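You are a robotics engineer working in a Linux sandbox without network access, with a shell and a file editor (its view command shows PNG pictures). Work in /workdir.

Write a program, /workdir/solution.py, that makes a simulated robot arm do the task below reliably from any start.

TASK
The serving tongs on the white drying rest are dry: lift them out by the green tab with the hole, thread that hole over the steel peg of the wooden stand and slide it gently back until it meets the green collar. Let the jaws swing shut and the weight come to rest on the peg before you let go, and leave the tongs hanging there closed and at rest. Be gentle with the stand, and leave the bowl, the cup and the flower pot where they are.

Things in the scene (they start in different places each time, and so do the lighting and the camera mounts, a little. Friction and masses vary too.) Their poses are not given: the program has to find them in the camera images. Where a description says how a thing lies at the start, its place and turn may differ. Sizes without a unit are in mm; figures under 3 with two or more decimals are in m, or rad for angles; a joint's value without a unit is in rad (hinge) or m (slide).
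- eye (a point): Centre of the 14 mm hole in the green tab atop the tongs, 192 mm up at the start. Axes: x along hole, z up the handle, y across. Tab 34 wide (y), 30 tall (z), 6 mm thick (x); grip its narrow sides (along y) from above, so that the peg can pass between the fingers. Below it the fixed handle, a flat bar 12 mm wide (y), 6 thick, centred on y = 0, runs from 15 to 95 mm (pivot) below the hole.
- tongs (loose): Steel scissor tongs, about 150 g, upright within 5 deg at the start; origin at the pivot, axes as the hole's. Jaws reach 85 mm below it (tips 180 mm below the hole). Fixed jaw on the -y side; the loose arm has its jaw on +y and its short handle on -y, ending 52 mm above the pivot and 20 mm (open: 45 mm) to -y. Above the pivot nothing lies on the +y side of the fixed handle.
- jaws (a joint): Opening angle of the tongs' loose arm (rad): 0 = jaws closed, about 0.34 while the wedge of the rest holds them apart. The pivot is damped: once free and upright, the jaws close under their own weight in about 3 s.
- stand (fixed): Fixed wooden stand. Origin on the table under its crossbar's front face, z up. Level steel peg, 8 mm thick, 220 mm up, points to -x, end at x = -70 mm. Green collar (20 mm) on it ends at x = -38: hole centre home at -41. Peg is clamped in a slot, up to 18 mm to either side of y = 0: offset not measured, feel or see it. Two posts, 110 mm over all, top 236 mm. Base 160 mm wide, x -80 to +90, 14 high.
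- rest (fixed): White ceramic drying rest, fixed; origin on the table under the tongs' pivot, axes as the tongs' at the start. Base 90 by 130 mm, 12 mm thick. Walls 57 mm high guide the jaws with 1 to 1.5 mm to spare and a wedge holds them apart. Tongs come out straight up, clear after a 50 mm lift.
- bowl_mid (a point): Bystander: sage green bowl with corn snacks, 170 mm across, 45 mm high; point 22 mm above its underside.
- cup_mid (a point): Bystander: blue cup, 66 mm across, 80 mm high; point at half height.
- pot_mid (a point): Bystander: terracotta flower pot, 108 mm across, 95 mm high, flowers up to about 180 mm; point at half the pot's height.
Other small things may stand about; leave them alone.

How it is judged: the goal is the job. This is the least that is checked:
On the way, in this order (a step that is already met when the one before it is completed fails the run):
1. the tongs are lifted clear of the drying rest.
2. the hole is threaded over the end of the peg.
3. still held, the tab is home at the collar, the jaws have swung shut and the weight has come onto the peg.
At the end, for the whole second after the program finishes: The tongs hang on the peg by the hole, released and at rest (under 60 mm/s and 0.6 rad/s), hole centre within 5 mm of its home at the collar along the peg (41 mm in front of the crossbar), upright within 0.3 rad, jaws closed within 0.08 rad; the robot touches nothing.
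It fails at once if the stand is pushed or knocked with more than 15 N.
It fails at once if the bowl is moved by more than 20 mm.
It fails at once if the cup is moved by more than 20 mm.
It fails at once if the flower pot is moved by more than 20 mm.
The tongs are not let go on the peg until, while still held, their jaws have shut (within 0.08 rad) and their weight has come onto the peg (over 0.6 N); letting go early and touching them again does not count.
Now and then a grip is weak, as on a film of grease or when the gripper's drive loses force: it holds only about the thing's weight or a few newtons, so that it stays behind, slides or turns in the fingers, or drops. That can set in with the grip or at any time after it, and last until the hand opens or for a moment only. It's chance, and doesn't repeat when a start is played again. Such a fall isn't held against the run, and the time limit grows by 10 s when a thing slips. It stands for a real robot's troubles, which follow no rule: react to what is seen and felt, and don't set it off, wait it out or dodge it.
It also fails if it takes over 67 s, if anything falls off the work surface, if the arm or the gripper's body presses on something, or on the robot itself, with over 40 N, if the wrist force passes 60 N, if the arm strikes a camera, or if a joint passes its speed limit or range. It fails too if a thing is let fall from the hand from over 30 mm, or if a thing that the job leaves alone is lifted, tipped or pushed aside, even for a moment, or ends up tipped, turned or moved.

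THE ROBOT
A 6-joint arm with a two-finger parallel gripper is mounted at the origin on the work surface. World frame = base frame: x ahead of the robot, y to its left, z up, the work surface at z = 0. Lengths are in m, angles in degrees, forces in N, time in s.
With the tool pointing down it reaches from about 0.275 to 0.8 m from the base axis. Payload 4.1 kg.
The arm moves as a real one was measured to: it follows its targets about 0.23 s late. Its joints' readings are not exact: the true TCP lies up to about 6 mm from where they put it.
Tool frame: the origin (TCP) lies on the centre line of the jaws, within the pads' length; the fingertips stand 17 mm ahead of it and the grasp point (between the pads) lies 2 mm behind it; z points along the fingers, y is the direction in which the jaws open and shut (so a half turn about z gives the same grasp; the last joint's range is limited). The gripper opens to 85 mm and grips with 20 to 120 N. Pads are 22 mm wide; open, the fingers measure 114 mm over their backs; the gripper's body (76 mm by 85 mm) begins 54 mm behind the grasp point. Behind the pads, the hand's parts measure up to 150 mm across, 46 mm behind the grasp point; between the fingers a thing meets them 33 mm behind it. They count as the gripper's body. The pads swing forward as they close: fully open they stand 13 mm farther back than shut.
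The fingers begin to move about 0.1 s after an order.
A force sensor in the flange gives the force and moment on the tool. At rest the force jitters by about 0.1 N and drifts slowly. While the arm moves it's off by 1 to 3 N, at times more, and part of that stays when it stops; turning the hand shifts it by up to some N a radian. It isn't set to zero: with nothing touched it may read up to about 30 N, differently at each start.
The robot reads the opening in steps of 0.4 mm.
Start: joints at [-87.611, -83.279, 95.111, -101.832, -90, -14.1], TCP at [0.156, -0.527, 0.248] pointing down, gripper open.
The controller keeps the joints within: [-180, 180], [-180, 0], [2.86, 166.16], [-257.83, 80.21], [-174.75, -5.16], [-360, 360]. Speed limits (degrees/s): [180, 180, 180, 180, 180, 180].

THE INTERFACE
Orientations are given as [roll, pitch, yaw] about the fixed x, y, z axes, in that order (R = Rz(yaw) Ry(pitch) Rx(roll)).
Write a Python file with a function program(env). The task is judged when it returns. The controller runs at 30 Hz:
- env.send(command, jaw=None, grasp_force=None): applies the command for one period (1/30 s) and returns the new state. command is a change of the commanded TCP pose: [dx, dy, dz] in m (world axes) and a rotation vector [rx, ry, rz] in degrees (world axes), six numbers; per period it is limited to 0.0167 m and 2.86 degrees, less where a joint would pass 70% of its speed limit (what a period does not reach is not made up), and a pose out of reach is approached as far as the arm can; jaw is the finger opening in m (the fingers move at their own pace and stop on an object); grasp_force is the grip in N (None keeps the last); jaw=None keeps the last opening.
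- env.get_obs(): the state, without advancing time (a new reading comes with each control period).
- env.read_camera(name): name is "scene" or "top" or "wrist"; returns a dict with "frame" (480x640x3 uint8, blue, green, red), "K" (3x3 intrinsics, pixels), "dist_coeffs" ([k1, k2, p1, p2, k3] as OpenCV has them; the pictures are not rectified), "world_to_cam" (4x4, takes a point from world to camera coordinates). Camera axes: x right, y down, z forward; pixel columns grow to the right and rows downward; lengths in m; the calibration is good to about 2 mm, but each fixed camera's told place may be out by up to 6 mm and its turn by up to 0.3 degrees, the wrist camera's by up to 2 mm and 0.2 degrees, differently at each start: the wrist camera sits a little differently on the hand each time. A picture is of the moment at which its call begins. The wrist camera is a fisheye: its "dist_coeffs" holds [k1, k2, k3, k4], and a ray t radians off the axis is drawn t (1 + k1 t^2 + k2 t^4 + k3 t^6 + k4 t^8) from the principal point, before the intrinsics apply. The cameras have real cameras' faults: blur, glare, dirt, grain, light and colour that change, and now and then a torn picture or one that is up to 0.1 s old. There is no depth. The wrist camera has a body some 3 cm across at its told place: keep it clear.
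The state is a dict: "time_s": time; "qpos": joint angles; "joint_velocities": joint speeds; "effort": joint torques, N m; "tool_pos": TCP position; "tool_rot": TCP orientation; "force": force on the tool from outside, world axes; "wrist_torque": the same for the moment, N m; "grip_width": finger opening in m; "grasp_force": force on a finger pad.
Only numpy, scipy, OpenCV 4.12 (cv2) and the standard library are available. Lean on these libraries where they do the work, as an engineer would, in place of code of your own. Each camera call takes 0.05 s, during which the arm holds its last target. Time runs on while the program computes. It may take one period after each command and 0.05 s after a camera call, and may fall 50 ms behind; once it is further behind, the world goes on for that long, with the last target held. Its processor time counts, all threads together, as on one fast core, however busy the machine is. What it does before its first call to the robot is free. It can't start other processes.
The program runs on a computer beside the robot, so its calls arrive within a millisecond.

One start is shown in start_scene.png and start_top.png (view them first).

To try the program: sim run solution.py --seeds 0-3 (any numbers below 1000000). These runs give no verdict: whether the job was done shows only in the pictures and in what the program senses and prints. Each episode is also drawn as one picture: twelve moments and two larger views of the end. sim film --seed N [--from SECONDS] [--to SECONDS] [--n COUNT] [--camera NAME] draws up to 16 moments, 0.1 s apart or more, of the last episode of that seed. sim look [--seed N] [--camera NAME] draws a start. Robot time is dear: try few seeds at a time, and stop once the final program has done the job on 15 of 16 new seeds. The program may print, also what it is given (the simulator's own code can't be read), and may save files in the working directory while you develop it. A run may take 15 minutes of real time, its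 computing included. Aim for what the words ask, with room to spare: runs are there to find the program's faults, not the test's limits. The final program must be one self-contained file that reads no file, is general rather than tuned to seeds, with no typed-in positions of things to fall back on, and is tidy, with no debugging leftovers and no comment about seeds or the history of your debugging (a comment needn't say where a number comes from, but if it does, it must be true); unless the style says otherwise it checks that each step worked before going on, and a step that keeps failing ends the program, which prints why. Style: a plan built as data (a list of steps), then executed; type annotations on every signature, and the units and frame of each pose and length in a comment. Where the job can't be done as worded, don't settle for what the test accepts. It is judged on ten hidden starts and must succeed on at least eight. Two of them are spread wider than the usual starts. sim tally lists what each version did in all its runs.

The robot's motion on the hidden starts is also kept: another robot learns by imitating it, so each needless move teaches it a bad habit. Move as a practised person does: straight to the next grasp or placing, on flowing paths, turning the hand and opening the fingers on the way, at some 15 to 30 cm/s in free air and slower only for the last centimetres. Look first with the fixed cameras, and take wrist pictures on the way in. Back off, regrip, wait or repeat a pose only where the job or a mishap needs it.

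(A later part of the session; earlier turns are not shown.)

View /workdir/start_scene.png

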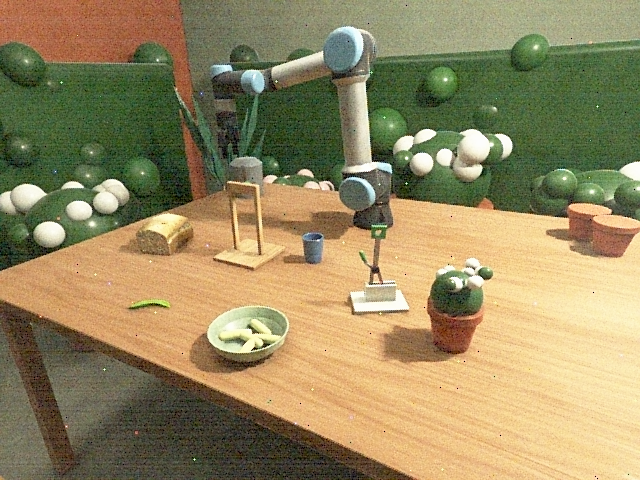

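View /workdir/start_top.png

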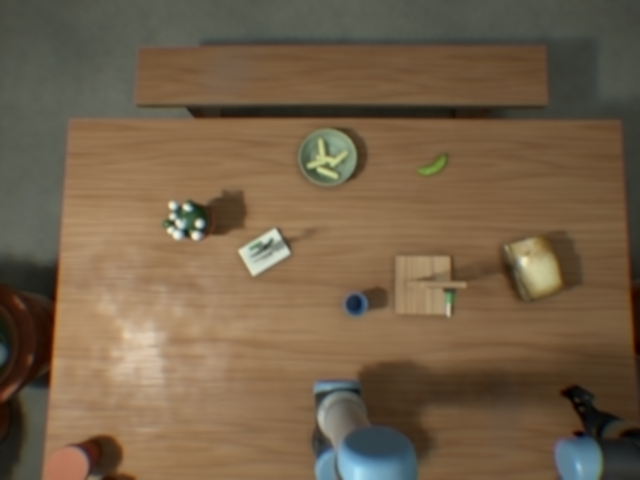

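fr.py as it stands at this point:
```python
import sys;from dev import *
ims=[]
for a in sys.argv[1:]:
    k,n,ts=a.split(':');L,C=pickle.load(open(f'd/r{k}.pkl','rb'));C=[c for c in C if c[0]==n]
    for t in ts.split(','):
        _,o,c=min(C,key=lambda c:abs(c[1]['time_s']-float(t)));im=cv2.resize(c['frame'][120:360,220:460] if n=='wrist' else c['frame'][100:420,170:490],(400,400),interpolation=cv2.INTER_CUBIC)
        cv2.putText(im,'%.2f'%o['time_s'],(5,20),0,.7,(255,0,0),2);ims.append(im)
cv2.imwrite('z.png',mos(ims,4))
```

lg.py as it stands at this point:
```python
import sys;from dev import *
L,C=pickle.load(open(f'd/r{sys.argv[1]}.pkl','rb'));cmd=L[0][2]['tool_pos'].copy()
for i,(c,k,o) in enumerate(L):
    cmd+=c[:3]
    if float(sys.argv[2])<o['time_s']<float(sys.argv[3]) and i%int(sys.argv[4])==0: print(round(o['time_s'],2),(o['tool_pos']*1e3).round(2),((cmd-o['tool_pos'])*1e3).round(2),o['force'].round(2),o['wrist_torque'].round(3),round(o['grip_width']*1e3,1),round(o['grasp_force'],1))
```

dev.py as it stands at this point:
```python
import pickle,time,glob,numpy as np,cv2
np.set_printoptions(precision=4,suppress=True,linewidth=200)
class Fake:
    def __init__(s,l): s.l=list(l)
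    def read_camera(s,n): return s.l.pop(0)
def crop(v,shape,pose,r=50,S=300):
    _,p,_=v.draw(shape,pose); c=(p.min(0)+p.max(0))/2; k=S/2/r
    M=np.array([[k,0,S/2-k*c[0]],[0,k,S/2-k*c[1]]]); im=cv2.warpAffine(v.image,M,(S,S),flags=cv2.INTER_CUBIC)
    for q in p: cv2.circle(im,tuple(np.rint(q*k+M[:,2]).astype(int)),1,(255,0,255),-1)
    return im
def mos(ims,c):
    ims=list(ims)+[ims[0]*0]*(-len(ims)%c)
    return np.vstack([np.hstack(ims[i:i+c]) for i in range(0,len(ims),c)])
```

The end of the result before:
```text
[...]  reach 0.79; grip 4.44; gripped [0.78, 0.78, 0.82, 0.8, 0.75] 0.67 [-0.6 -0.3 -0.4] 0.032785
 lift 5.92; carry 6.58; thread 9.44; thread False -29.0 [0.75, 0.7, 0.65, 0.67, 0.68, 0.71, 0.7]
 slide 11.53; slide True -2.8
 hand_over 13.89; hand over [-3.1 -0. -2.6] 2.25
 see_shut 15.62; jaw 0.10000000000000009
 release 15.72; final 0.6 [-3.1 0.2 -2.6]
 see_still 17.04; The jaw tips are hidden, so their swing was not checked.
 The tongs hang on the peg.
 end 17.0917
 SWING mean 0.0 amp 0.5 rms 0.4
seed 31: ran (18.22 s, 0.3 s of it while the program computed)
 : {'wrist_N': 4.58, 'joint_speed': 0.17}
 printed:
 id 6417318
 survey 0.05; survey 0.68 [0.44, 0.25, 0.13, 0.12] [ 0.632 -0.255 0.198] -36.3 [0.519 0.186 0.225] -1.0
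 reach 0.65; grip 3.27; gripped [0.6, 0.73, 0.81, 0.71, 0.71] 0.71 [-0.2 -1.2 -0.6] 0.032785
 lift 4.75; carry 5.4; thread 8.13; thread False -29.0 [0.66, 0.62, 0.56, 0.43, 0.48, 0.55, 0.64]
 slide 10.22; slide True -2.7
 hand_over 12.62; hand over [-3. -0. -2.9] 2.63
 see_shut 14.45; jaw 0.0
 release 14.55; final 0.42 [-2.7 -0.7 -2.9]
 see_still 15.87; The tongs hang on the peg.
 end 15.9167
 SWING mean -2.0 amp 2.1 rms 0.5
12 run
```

```bash
cd /workdir; python3 fr.py 8050792:wrist:4.4,4.7,5.0,5.2 3353000:wrist:3.7,3.9,4.2,4.5 1690021:wrist:4.95,5.5,7.7,13.2 1561825:wrist:15.62,15.67 750232:scene:17 4500333:scene:16;  python3 lg.py 8050792 4.6 6 2; echo; python3 lg.py 1690021 9.5 13.6 4
```

View /workdir/z.png

```text
4.67 [656.88 233.71 288.96] [ 13.03  11.65 -24.79] [-16.5   11.91  -1.15] [ 0.109 -0.075  0.605] 56.1 0.0
4.79 [663.65 240.73 277.53] [  9.76   2.43 -30.16] [-15.88  12.45  -1.09] [ 0.104 -0.092  0.593] 56.1 0.0
4.86 [666.83 242.2  270.01] [  7.39   0.61 -30.29] [-16.83  12.28  -0.95] [ 0.073 -0.086  0.594] 56.1 0.0
4.92 [669.52 242.74 261.34] [  4.87   0.01 -26.99] [-17.31  11.31  -0.81] [ 0.043 -0.094  0.6  ] 56.1 0.0
5.04 [672.43 242.78 246.96] [  1.     2.74 -21.23] [-16.33  11.98  -0.81] [ 0.045 -0.08   0.591] 56.1 0.0
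5.11 [673.21 243.08 240.62] [ -0.61   4.7  -19.66] [-17.36  11.3   -0.77] [ 0.003 -0.099  0.589] 56.1 0.0
5.17 [673.4  244.04 234.67] [ -1.63   5.98 -18.47] [-16.57  11.23  -1.31] [ 0.013 -0.081  0.586] 56.1 0.0
5.29 [672.78 246.79 225.24] [ -2.56   7.17 -17.35] [-17.82  12.42   7.56] [0.543 0.144 0.586] 56.1 5.7
5.36 [673.13 249.11 222.81] [ -3.68   6.79 -19.01] [-17.22  12.32  37.4 ] [0.862 0.272 0.605] 56.1 19.2

9.53 [600.43 147.9  225.84] [ 1.87 -0.22  0.21] [-3.26  3.99  0.72] [0.157 0.071 0.013] 32.8 53.1
9.66 [601.48 147.78 225.87] [ 1.87 -0.23  0.19] [-2.93  4.05  0.68] [0.162 0.063 0.005] 32.8 53.1
9.79 [602.56 147.64 225.87] [ 2.98 -0.35  0.18] [-3.71  4.03  0.77] [0.158 0.085 0.013] 32.8 53.1
9.93 [604.2  147.44 225.87] [ 4.65 -0.55  0.19] [-3.44  3.83  0.51] [0.163 0.078 0.016] 32.8 53.1
10.06 [606.84 147.13 225.87] [ 5.32 -0.63  0.19] [-2.96  4.79  0.14] [0.186 0.076 0.015] 32.8 53.1
10.19 [609.9  146.76 225.85] [ 5.57 -0.67  0.2 ] [-3.19  4.31 -0.32] [0.175 0.071 0.016] 32.8 53.1
10.32 [613.14 146.38 225.88] [ 5.64 -0.69  0.17] [-3.05  4.17 -0.22] [0.181 0.079 0.014] 32.8 53.1
10.46 [616.44 145.97 225.85] [ 5.66 -0.67  0.21] [-3.57  4.69  0.16] [0.175 0.081 0.01 ] 32.8 53.1
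10.59 [619.68 145.59 225.86] [ 3.65 -0.44  0.2 ] [-3.04  4.11 -0.04] [0.165 0.052 0.028] 32.8 53.1
10.72 [621.88 145.31 225.85] [ 1.97 -0.22  0.21] [-3.32  4.8   0.21] [0.182 0.067 0.024] 32.8 53.1
10.86 [623.08 145.17 225.83] [ 1.3  -0.14  0.22] [-3.45  4.4   0.45] [0.174 0.075 0.02 ] 32.8 53.1
10.99 [623.83 145.07 225.86] [ 1.08 -0.11  0.2 ] [-3.39  4.33  0.2 ] [0.171 0.076 0.007] 32.8 53.2
11.12 [624.42 145.   225.83] [ 1.01 -0.1   0.22] [-3.36  4.69  0.71] [0.178 0.089 0.018] 32.8 53.2
11.26 [624.97 144.93 225.86] [ 0.98 -0.1   0.2 ] [-3.36  4.71  0.62] [0.181 0.089 0.014] 32.8 53.2
11.39 [625.51 144.88 225.86] [ 0.97 -0.11  0.19] [-3.71  4.4   0.57] [0.185 0.101 0.013] 32.8 53.2
11.53 [626.03 144.83 225.86] [ 0.97 -0.12  0.19] [-3.33  4.38  0.4 ] [0.173 0.085 0.011] 32.8 53.2
11.66 [626.56 144.75 225.87] [ 0.97 -0.11  0.18] [-3.68  4.28  0.47] [0.186 0.102 0.025] 32.8 53.2
11.79 [627.09 144.7  225.87] [ 0.96 -0.12  0.18] [-3.37  4.36  0.36] [0.173 0.099 0.016] 32.8 53.2
11.93 [627.62 144.64 225.86] [ 0.96 -0.12  0.19] [-3.19  4.44  0.39] [0.177 0.093 0.022] 32.8 53.2
12.06 [628.13 144.57 225.85] [ 0.98 -0.12  0.21] [-3.21  4.28  0.15] [0.17  0.089 0.011] 32.8 53.2
12.19 [628.67 144.49 225.87] [ 0.97 -0.1   0.18] [-3.78  3.96  0.54] [0.168 0.105 0.02 ] 32.8 53.2
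12.32 [628.89 144.51 225.82] [-0.37  0.02  0.24] [-9.31  4.06  2.21] [0.191 1.595 0.032] 32.8 53.5
12.46 [628.75 144.54 225.84] [-0.23 -0.02  0.22] [-5.83  4.23  0.81] [0.189 0.618 0.029] 32.8 53.4
12.59 [628.63 144.54 225.87] [-0.11 -0.02  0.18] [-3.64  4.03  0.28] [0.173 0.078 0.014] 32.8 53.3
12.72 [628.52 144.52 225.87] [-0.    0.01 -0.01] [-3.61  4.07  0.15] [0.186 0.063 0.01 ] 32.8 53.3
12.86 [628.51 144.53 225.8 ] [ 0.01 -0.   -0.35] [-3.45  4.14  1.2 ] [0.182 0.051 0.009] 32.8 53.4
12.99 [628.51 144.53 225.7 ] [ 0.01 -0.01  0.11] [-3.59  4.12  2.4 ] [0.16  0.154 0.003] 32.8 53.4
13.12 [628.51 144.52 225.74] [0.02 0.01 0.06] [-3.39  4.17  1.95] [0.169 0.095 0.017] 32.8 53.4
13.41 [628.5  144.53 225.78] [ 0.02 -0.    0.03] [-3.16  4.33  1.49] [0.177 0.067 0.008] 32.8 53.4
13.54 [628.5  144.52 225.79] [0.02 0.   0.02] [-3.29  4.25  1.76] [0.156 0.085 0.01 ] 45.8 0.0
```

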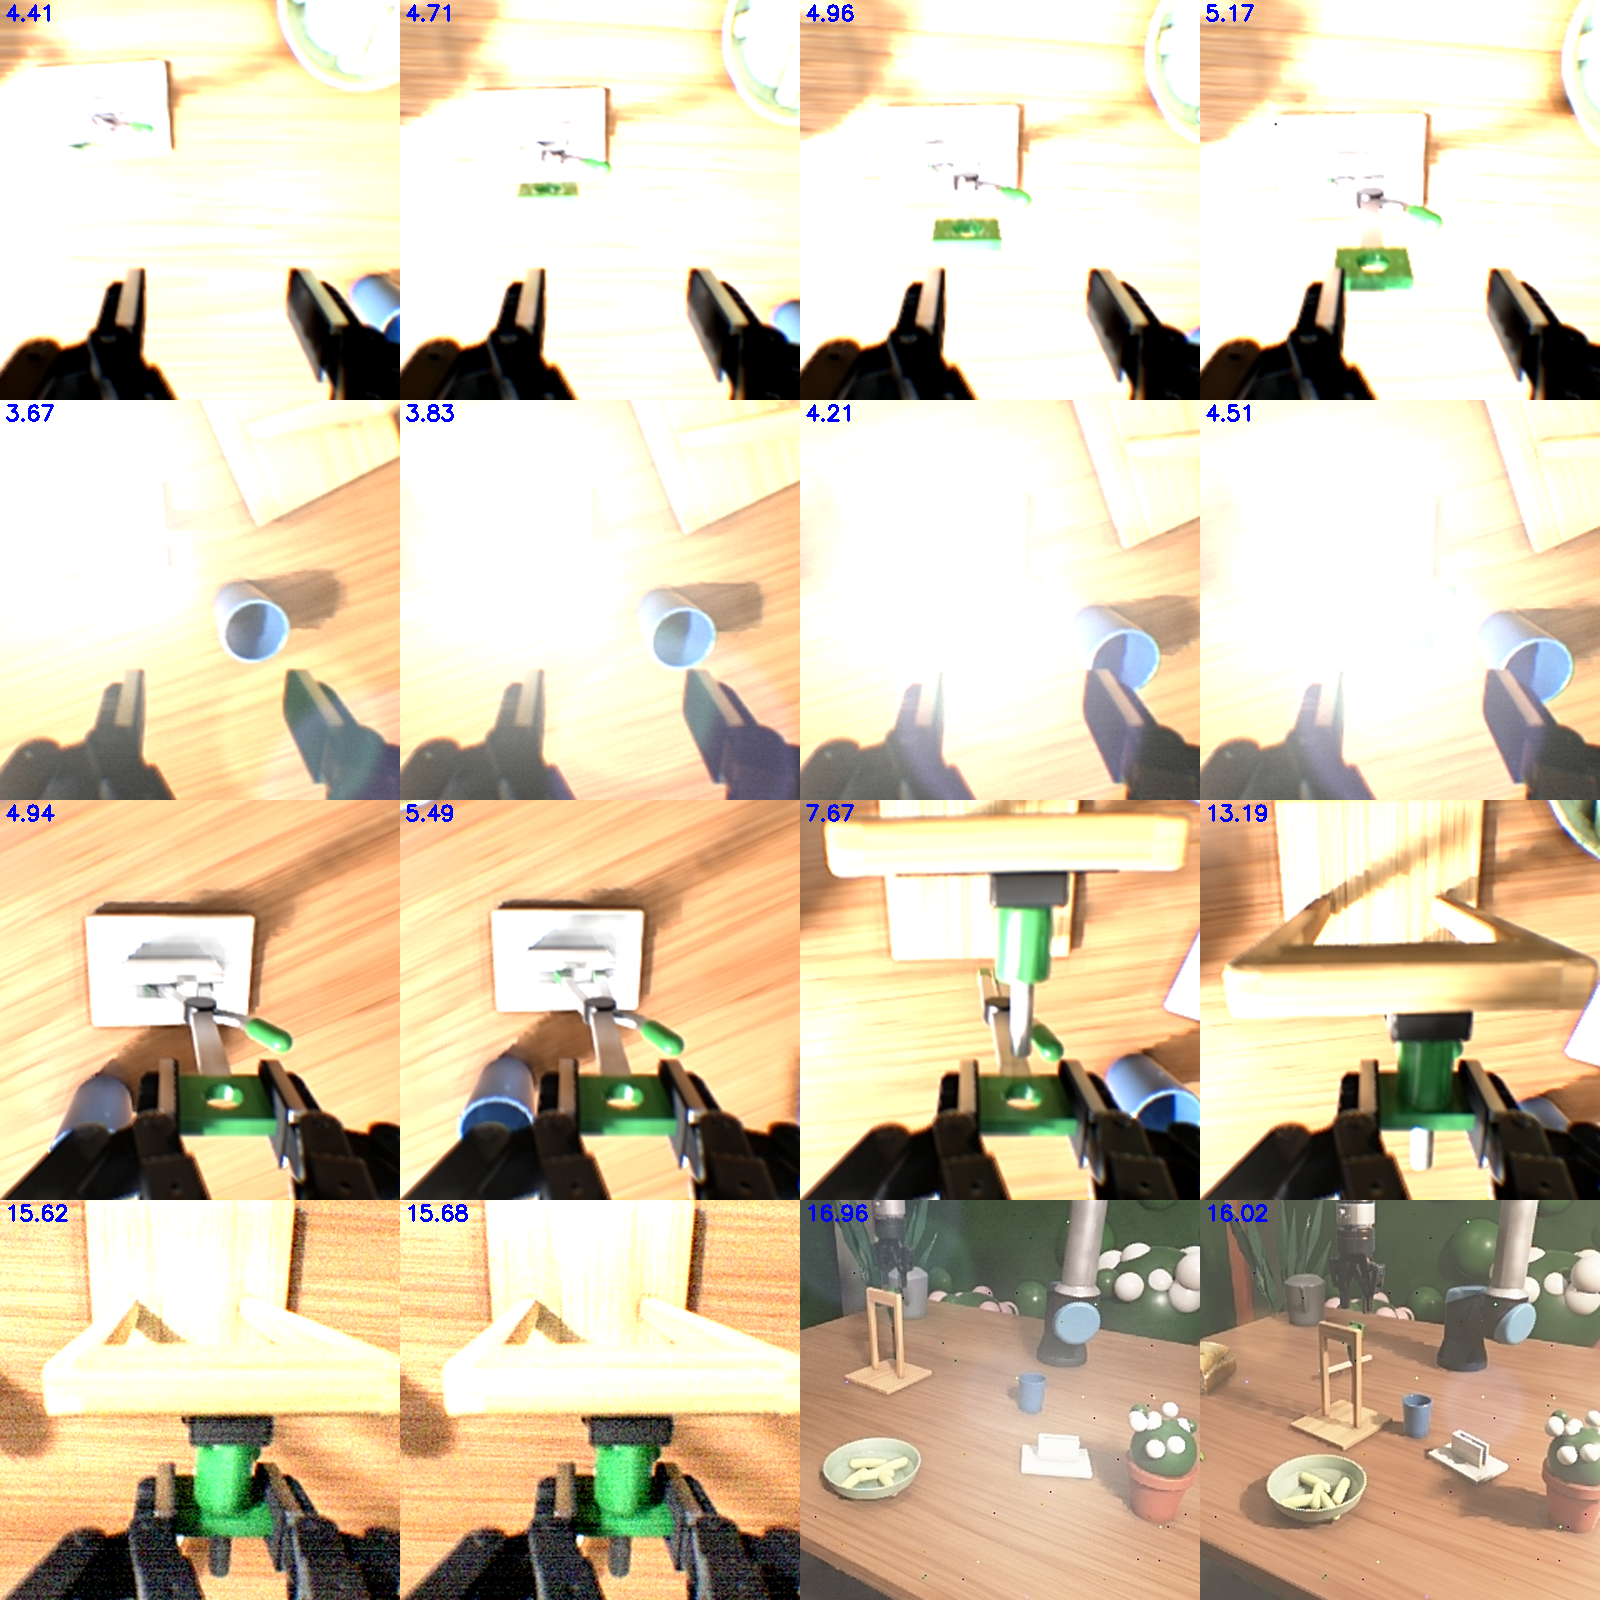

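```bash
cd /workdir; cat p1.py p2.py p3.py > full.py; cat > t6.py <<'E'
from full import *
from dev import *
import io,contextlib,types
def hand(o): return Pose(o['tool_pos'],Rotation.from_euler('xyz',o['tool_rot'],degrees=True).as_matrix()@np.diag([1.,-1,-1]))
for f in sorted(glob.glob('d/r*.pkl')):
    L,C=pickle.load(open(f,'rb'))
    fx=[c for n,o,c in C if n!='wrist'][:6];j=Job(types.SimpleNamespace(env=Fake(fx)),None)
    with contextlib.redirect_stdout(io.StringIO()): survey(j)
    out=[];errs=[]
    for sh,p,sel in((TAB,j.tab,lambda o,h:o['grip_width']>.05 and np.linalg.norm((h.pos-j.tab.pos)[:2])<.1),(PEG,j.peg,lambda o,h:-.14<j.peg.inverse().at(h.pos)[0]<-.025 and np.linalg.norm((h.pos-j.peg.pos)[:2])<.13)):
        S=[sight(View.take(Fake([c]),n),sh,p,.015*(sh is PEG)) for n,o,c in C if n=='wrist' and sel(o,hand(o))]
        if not S: continue
        b=max(S,key=lambda s:s[1])[0];errs.append(((b.pos-p.pos)[:2]*1e3).round(0))
        out.append(' '.join('%.2f/%.0f'%(s,np.linalg.norm(q.pos-b.pos)*1e3) for q,s in S[:8]))
    print(f[3:-4],*errs,' | '.join(out))
E
python3 t6.py; python3 - <<'E'
from dev import *
L,C=pickle.load(open('d/r3353000.pkl','rb'));W=[c['frame'] for n,o,c in C if n=='wrist']
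cv2.imwrite('z.png',mos([(255*(W[i]/255.)**g).astype(np.uint8) for g in (1,12) for i in (1,-1)],2))
E
```

View /workdir/z.png

```text
1227541 [ 3. -5.] [ 2. -1.] 0.74/2 0.82/1 0.83/1 0.83/0 0.84/0 0.84/0 0.85/0 | 0.76/0 0.70/1 0.69/0 0.75/0 0.74/1 0.75/1
1561825 [5. 5.] [2. 0.] 0.78/0 0.79/0 0.82/0 0.81/0 0.77/1 | 0.76/0 0.70/0 0.68/1 0.73/0 0.77/0 0.75/0 0.77/0
1690021 [-1.  1.] [-4. -3.] 0.68/2 0.75/2 0.81/1 0.87/0 0.85/0 | 0.49/2 0.51/1 0.52/0 0.69/1 0.71/0 0.74/0 0.75/0
1699032 [ 1. -0.] [ 2. -1.] 0.56/2 0.68/1 0.80/0 0.85/0 0.86/0 | 0.49/1 0.30/2 0.47/1 0.52/1 0.57/0 0.57/0 0.58/0
196622 [4. 2.] [0. 3.] 0.70/1 0.61/1 0.80/1 0.84/0 0.85/0 0.84/0 0.85/0 0.84/0 | 0.56/1 0.54/1 0.53/1 0.55/1 0.60/0 0.70/0 0.72/0
2144567 [-4.  1.] [2. 4.] 0.48/6 0.62/1 0.80/0 0.81/0 0.82/0 | 0.57/0 0.52/1 0.54/1 0.63/1 0.73/0 0.73/0 0.71/0 0.71/0
245628 [-8.  0.] [-8. -1.] 0.49/6 0.68/1 0.79/0 0.84/0 0.85/0 0.84/0 0.50/0 0.84/0 | 0.59/1 0.52/0 0.54/1 0.55/0 0.64/0 0.77/0 0.75/0
2494269 [5. 0.] [ 0. -0.] 0.29/16 0.55/4 0.64/1 0.81/1 0.87/0 | 0.58/1 0.61/1 0.68/0 0.75/0 0.80/0 0.80/0 0.76/0
2866986 [-4.  1.] [-0.  2.] 0.58/1 0.74/1 0.85/1 0.83/0 0.83/0 0.86/0 0.87/0 | 0.50/2 0.64/1 0.66/1 0.65/0 0.71/0 0.75/0 0.78/0
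2967247 [6. 2.] [2. 3.] 0.41/5 0.48/6 0.58/0 0.81/0 0.86/0 | 0.75/1 0.67/1 0.67/0 0.72/0 0.78/0 0.78/0 0.79/0
3065322 [-7. -7.] [-5. -4.] 0.74/9 0.75/0 0.84/0 0.03/29 0.16/6 | 0.72/1 0.28/1 0.73/1 0.75/0 0.69/0 0.47/0 0.71/1 0.50/1
3247962 [-5. -3.] [-5. -1.] 0.11/14 0.21/1 0.00/1 0.54/0 0.53/1 0.66/1 0.77/0 | 0.21/0 0.28/2 0.30/0 0.36/0 0.37/0 0.35/0 0.34/0
3353000 [ 19. -18.] 0.01/53 0.01/49 0.03/2 0.01/48 0.04/0 0.01/47 0.00/45 0.01/49
4088564 [-3. -7.] [-4. -4.] 0.53/1 0.63/1 0.69/1 0.78/1 0.84/0 | 0.56/1 0.55/1 0.57/0 0.68/0 0.77/0 0.78/0 0.75/0 0.77/0
4500333 [4. 0.] [-2. -1.] 0.63/1 0.64/1 0.71/0 0.76/0 0.72/0 | 0.57/1 0.60/1 0.64/0 0.67/0 0.68/0 0.76/0 0.75/0
4701794 [4. 1.] [3. 5.] 0.52/2 0.69/1 0.76/1 0.81/1 0.82/0 | 0.52/1 0.49/1 0.53/0 0.60/1 0.65/0 0.68/0 0.70/0 0.70/0
5609282 [ 6. -5.] [ 4. -6.] 0.59/4 0.56/0 0.60/0 0.69/0 0.76/0 | 0.64/1 0.59/1 0.60/0 0.75/0 0.76/0 0.72/0 0.71/0 0.71/1
6417318 [-8. -6.] [-8. -5.] 0.60/0 0.71/1 0.79/0 0.69/0 0.69/0 | 0.61/0 0.53/0 0.49/1 0.49/1 0.37/1 0.49/1 0.53/1
6685503 [-3.  3.] [0. 1.] 0.51/5 0.59/6 0.82/0 0.86/0 0.83/0 | 0.53/1 0.59/1 0.63/0 0.61/0 0.60/1 0.69/0 0.67/0 0.69/0
7308299 [5. 3.] [ 4. -2.] 0.54/6 0.64/0 0.78/0 0.85/0 0.88/0 0.88/0 0.88/0 | 0.58/1 0.56/0 0.60/1 0.70/1 0.70/0 0.70/0 0.69/0
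750232 [4. 3.] [2. 3.] 0.54/6 0.56/7 0.72/1 0.81/0 0.80/0 | 0.73/1 0.72/1 0.66/2 0.68/1 0.73/0 0.75/0 0.77/0
797108 [  1. -10.] [ 3. -9.] 0.40/5 0.54/9 0.81/0 0.86/0 0.87/0 0.86/0 0.88/0 | 0.52/1 0.56/1 0.72/0 0.77/0 0.75/0 0.77/0 0.78/0
8050792 [1. 9.] 0.20/28 0.32/30 0.50/4 0.72/4 0.76/4 0.83/0
909952 [  7. -10.] [ 8. -7.] 0.14/20 0.19/11 0.29/10 0.65/1 0.77/0 0.85/0 | 0.37/2 0.29/1 0.33/0 0.44/0 0.37/0 0.37/1 0.38/0 0.38/1
```

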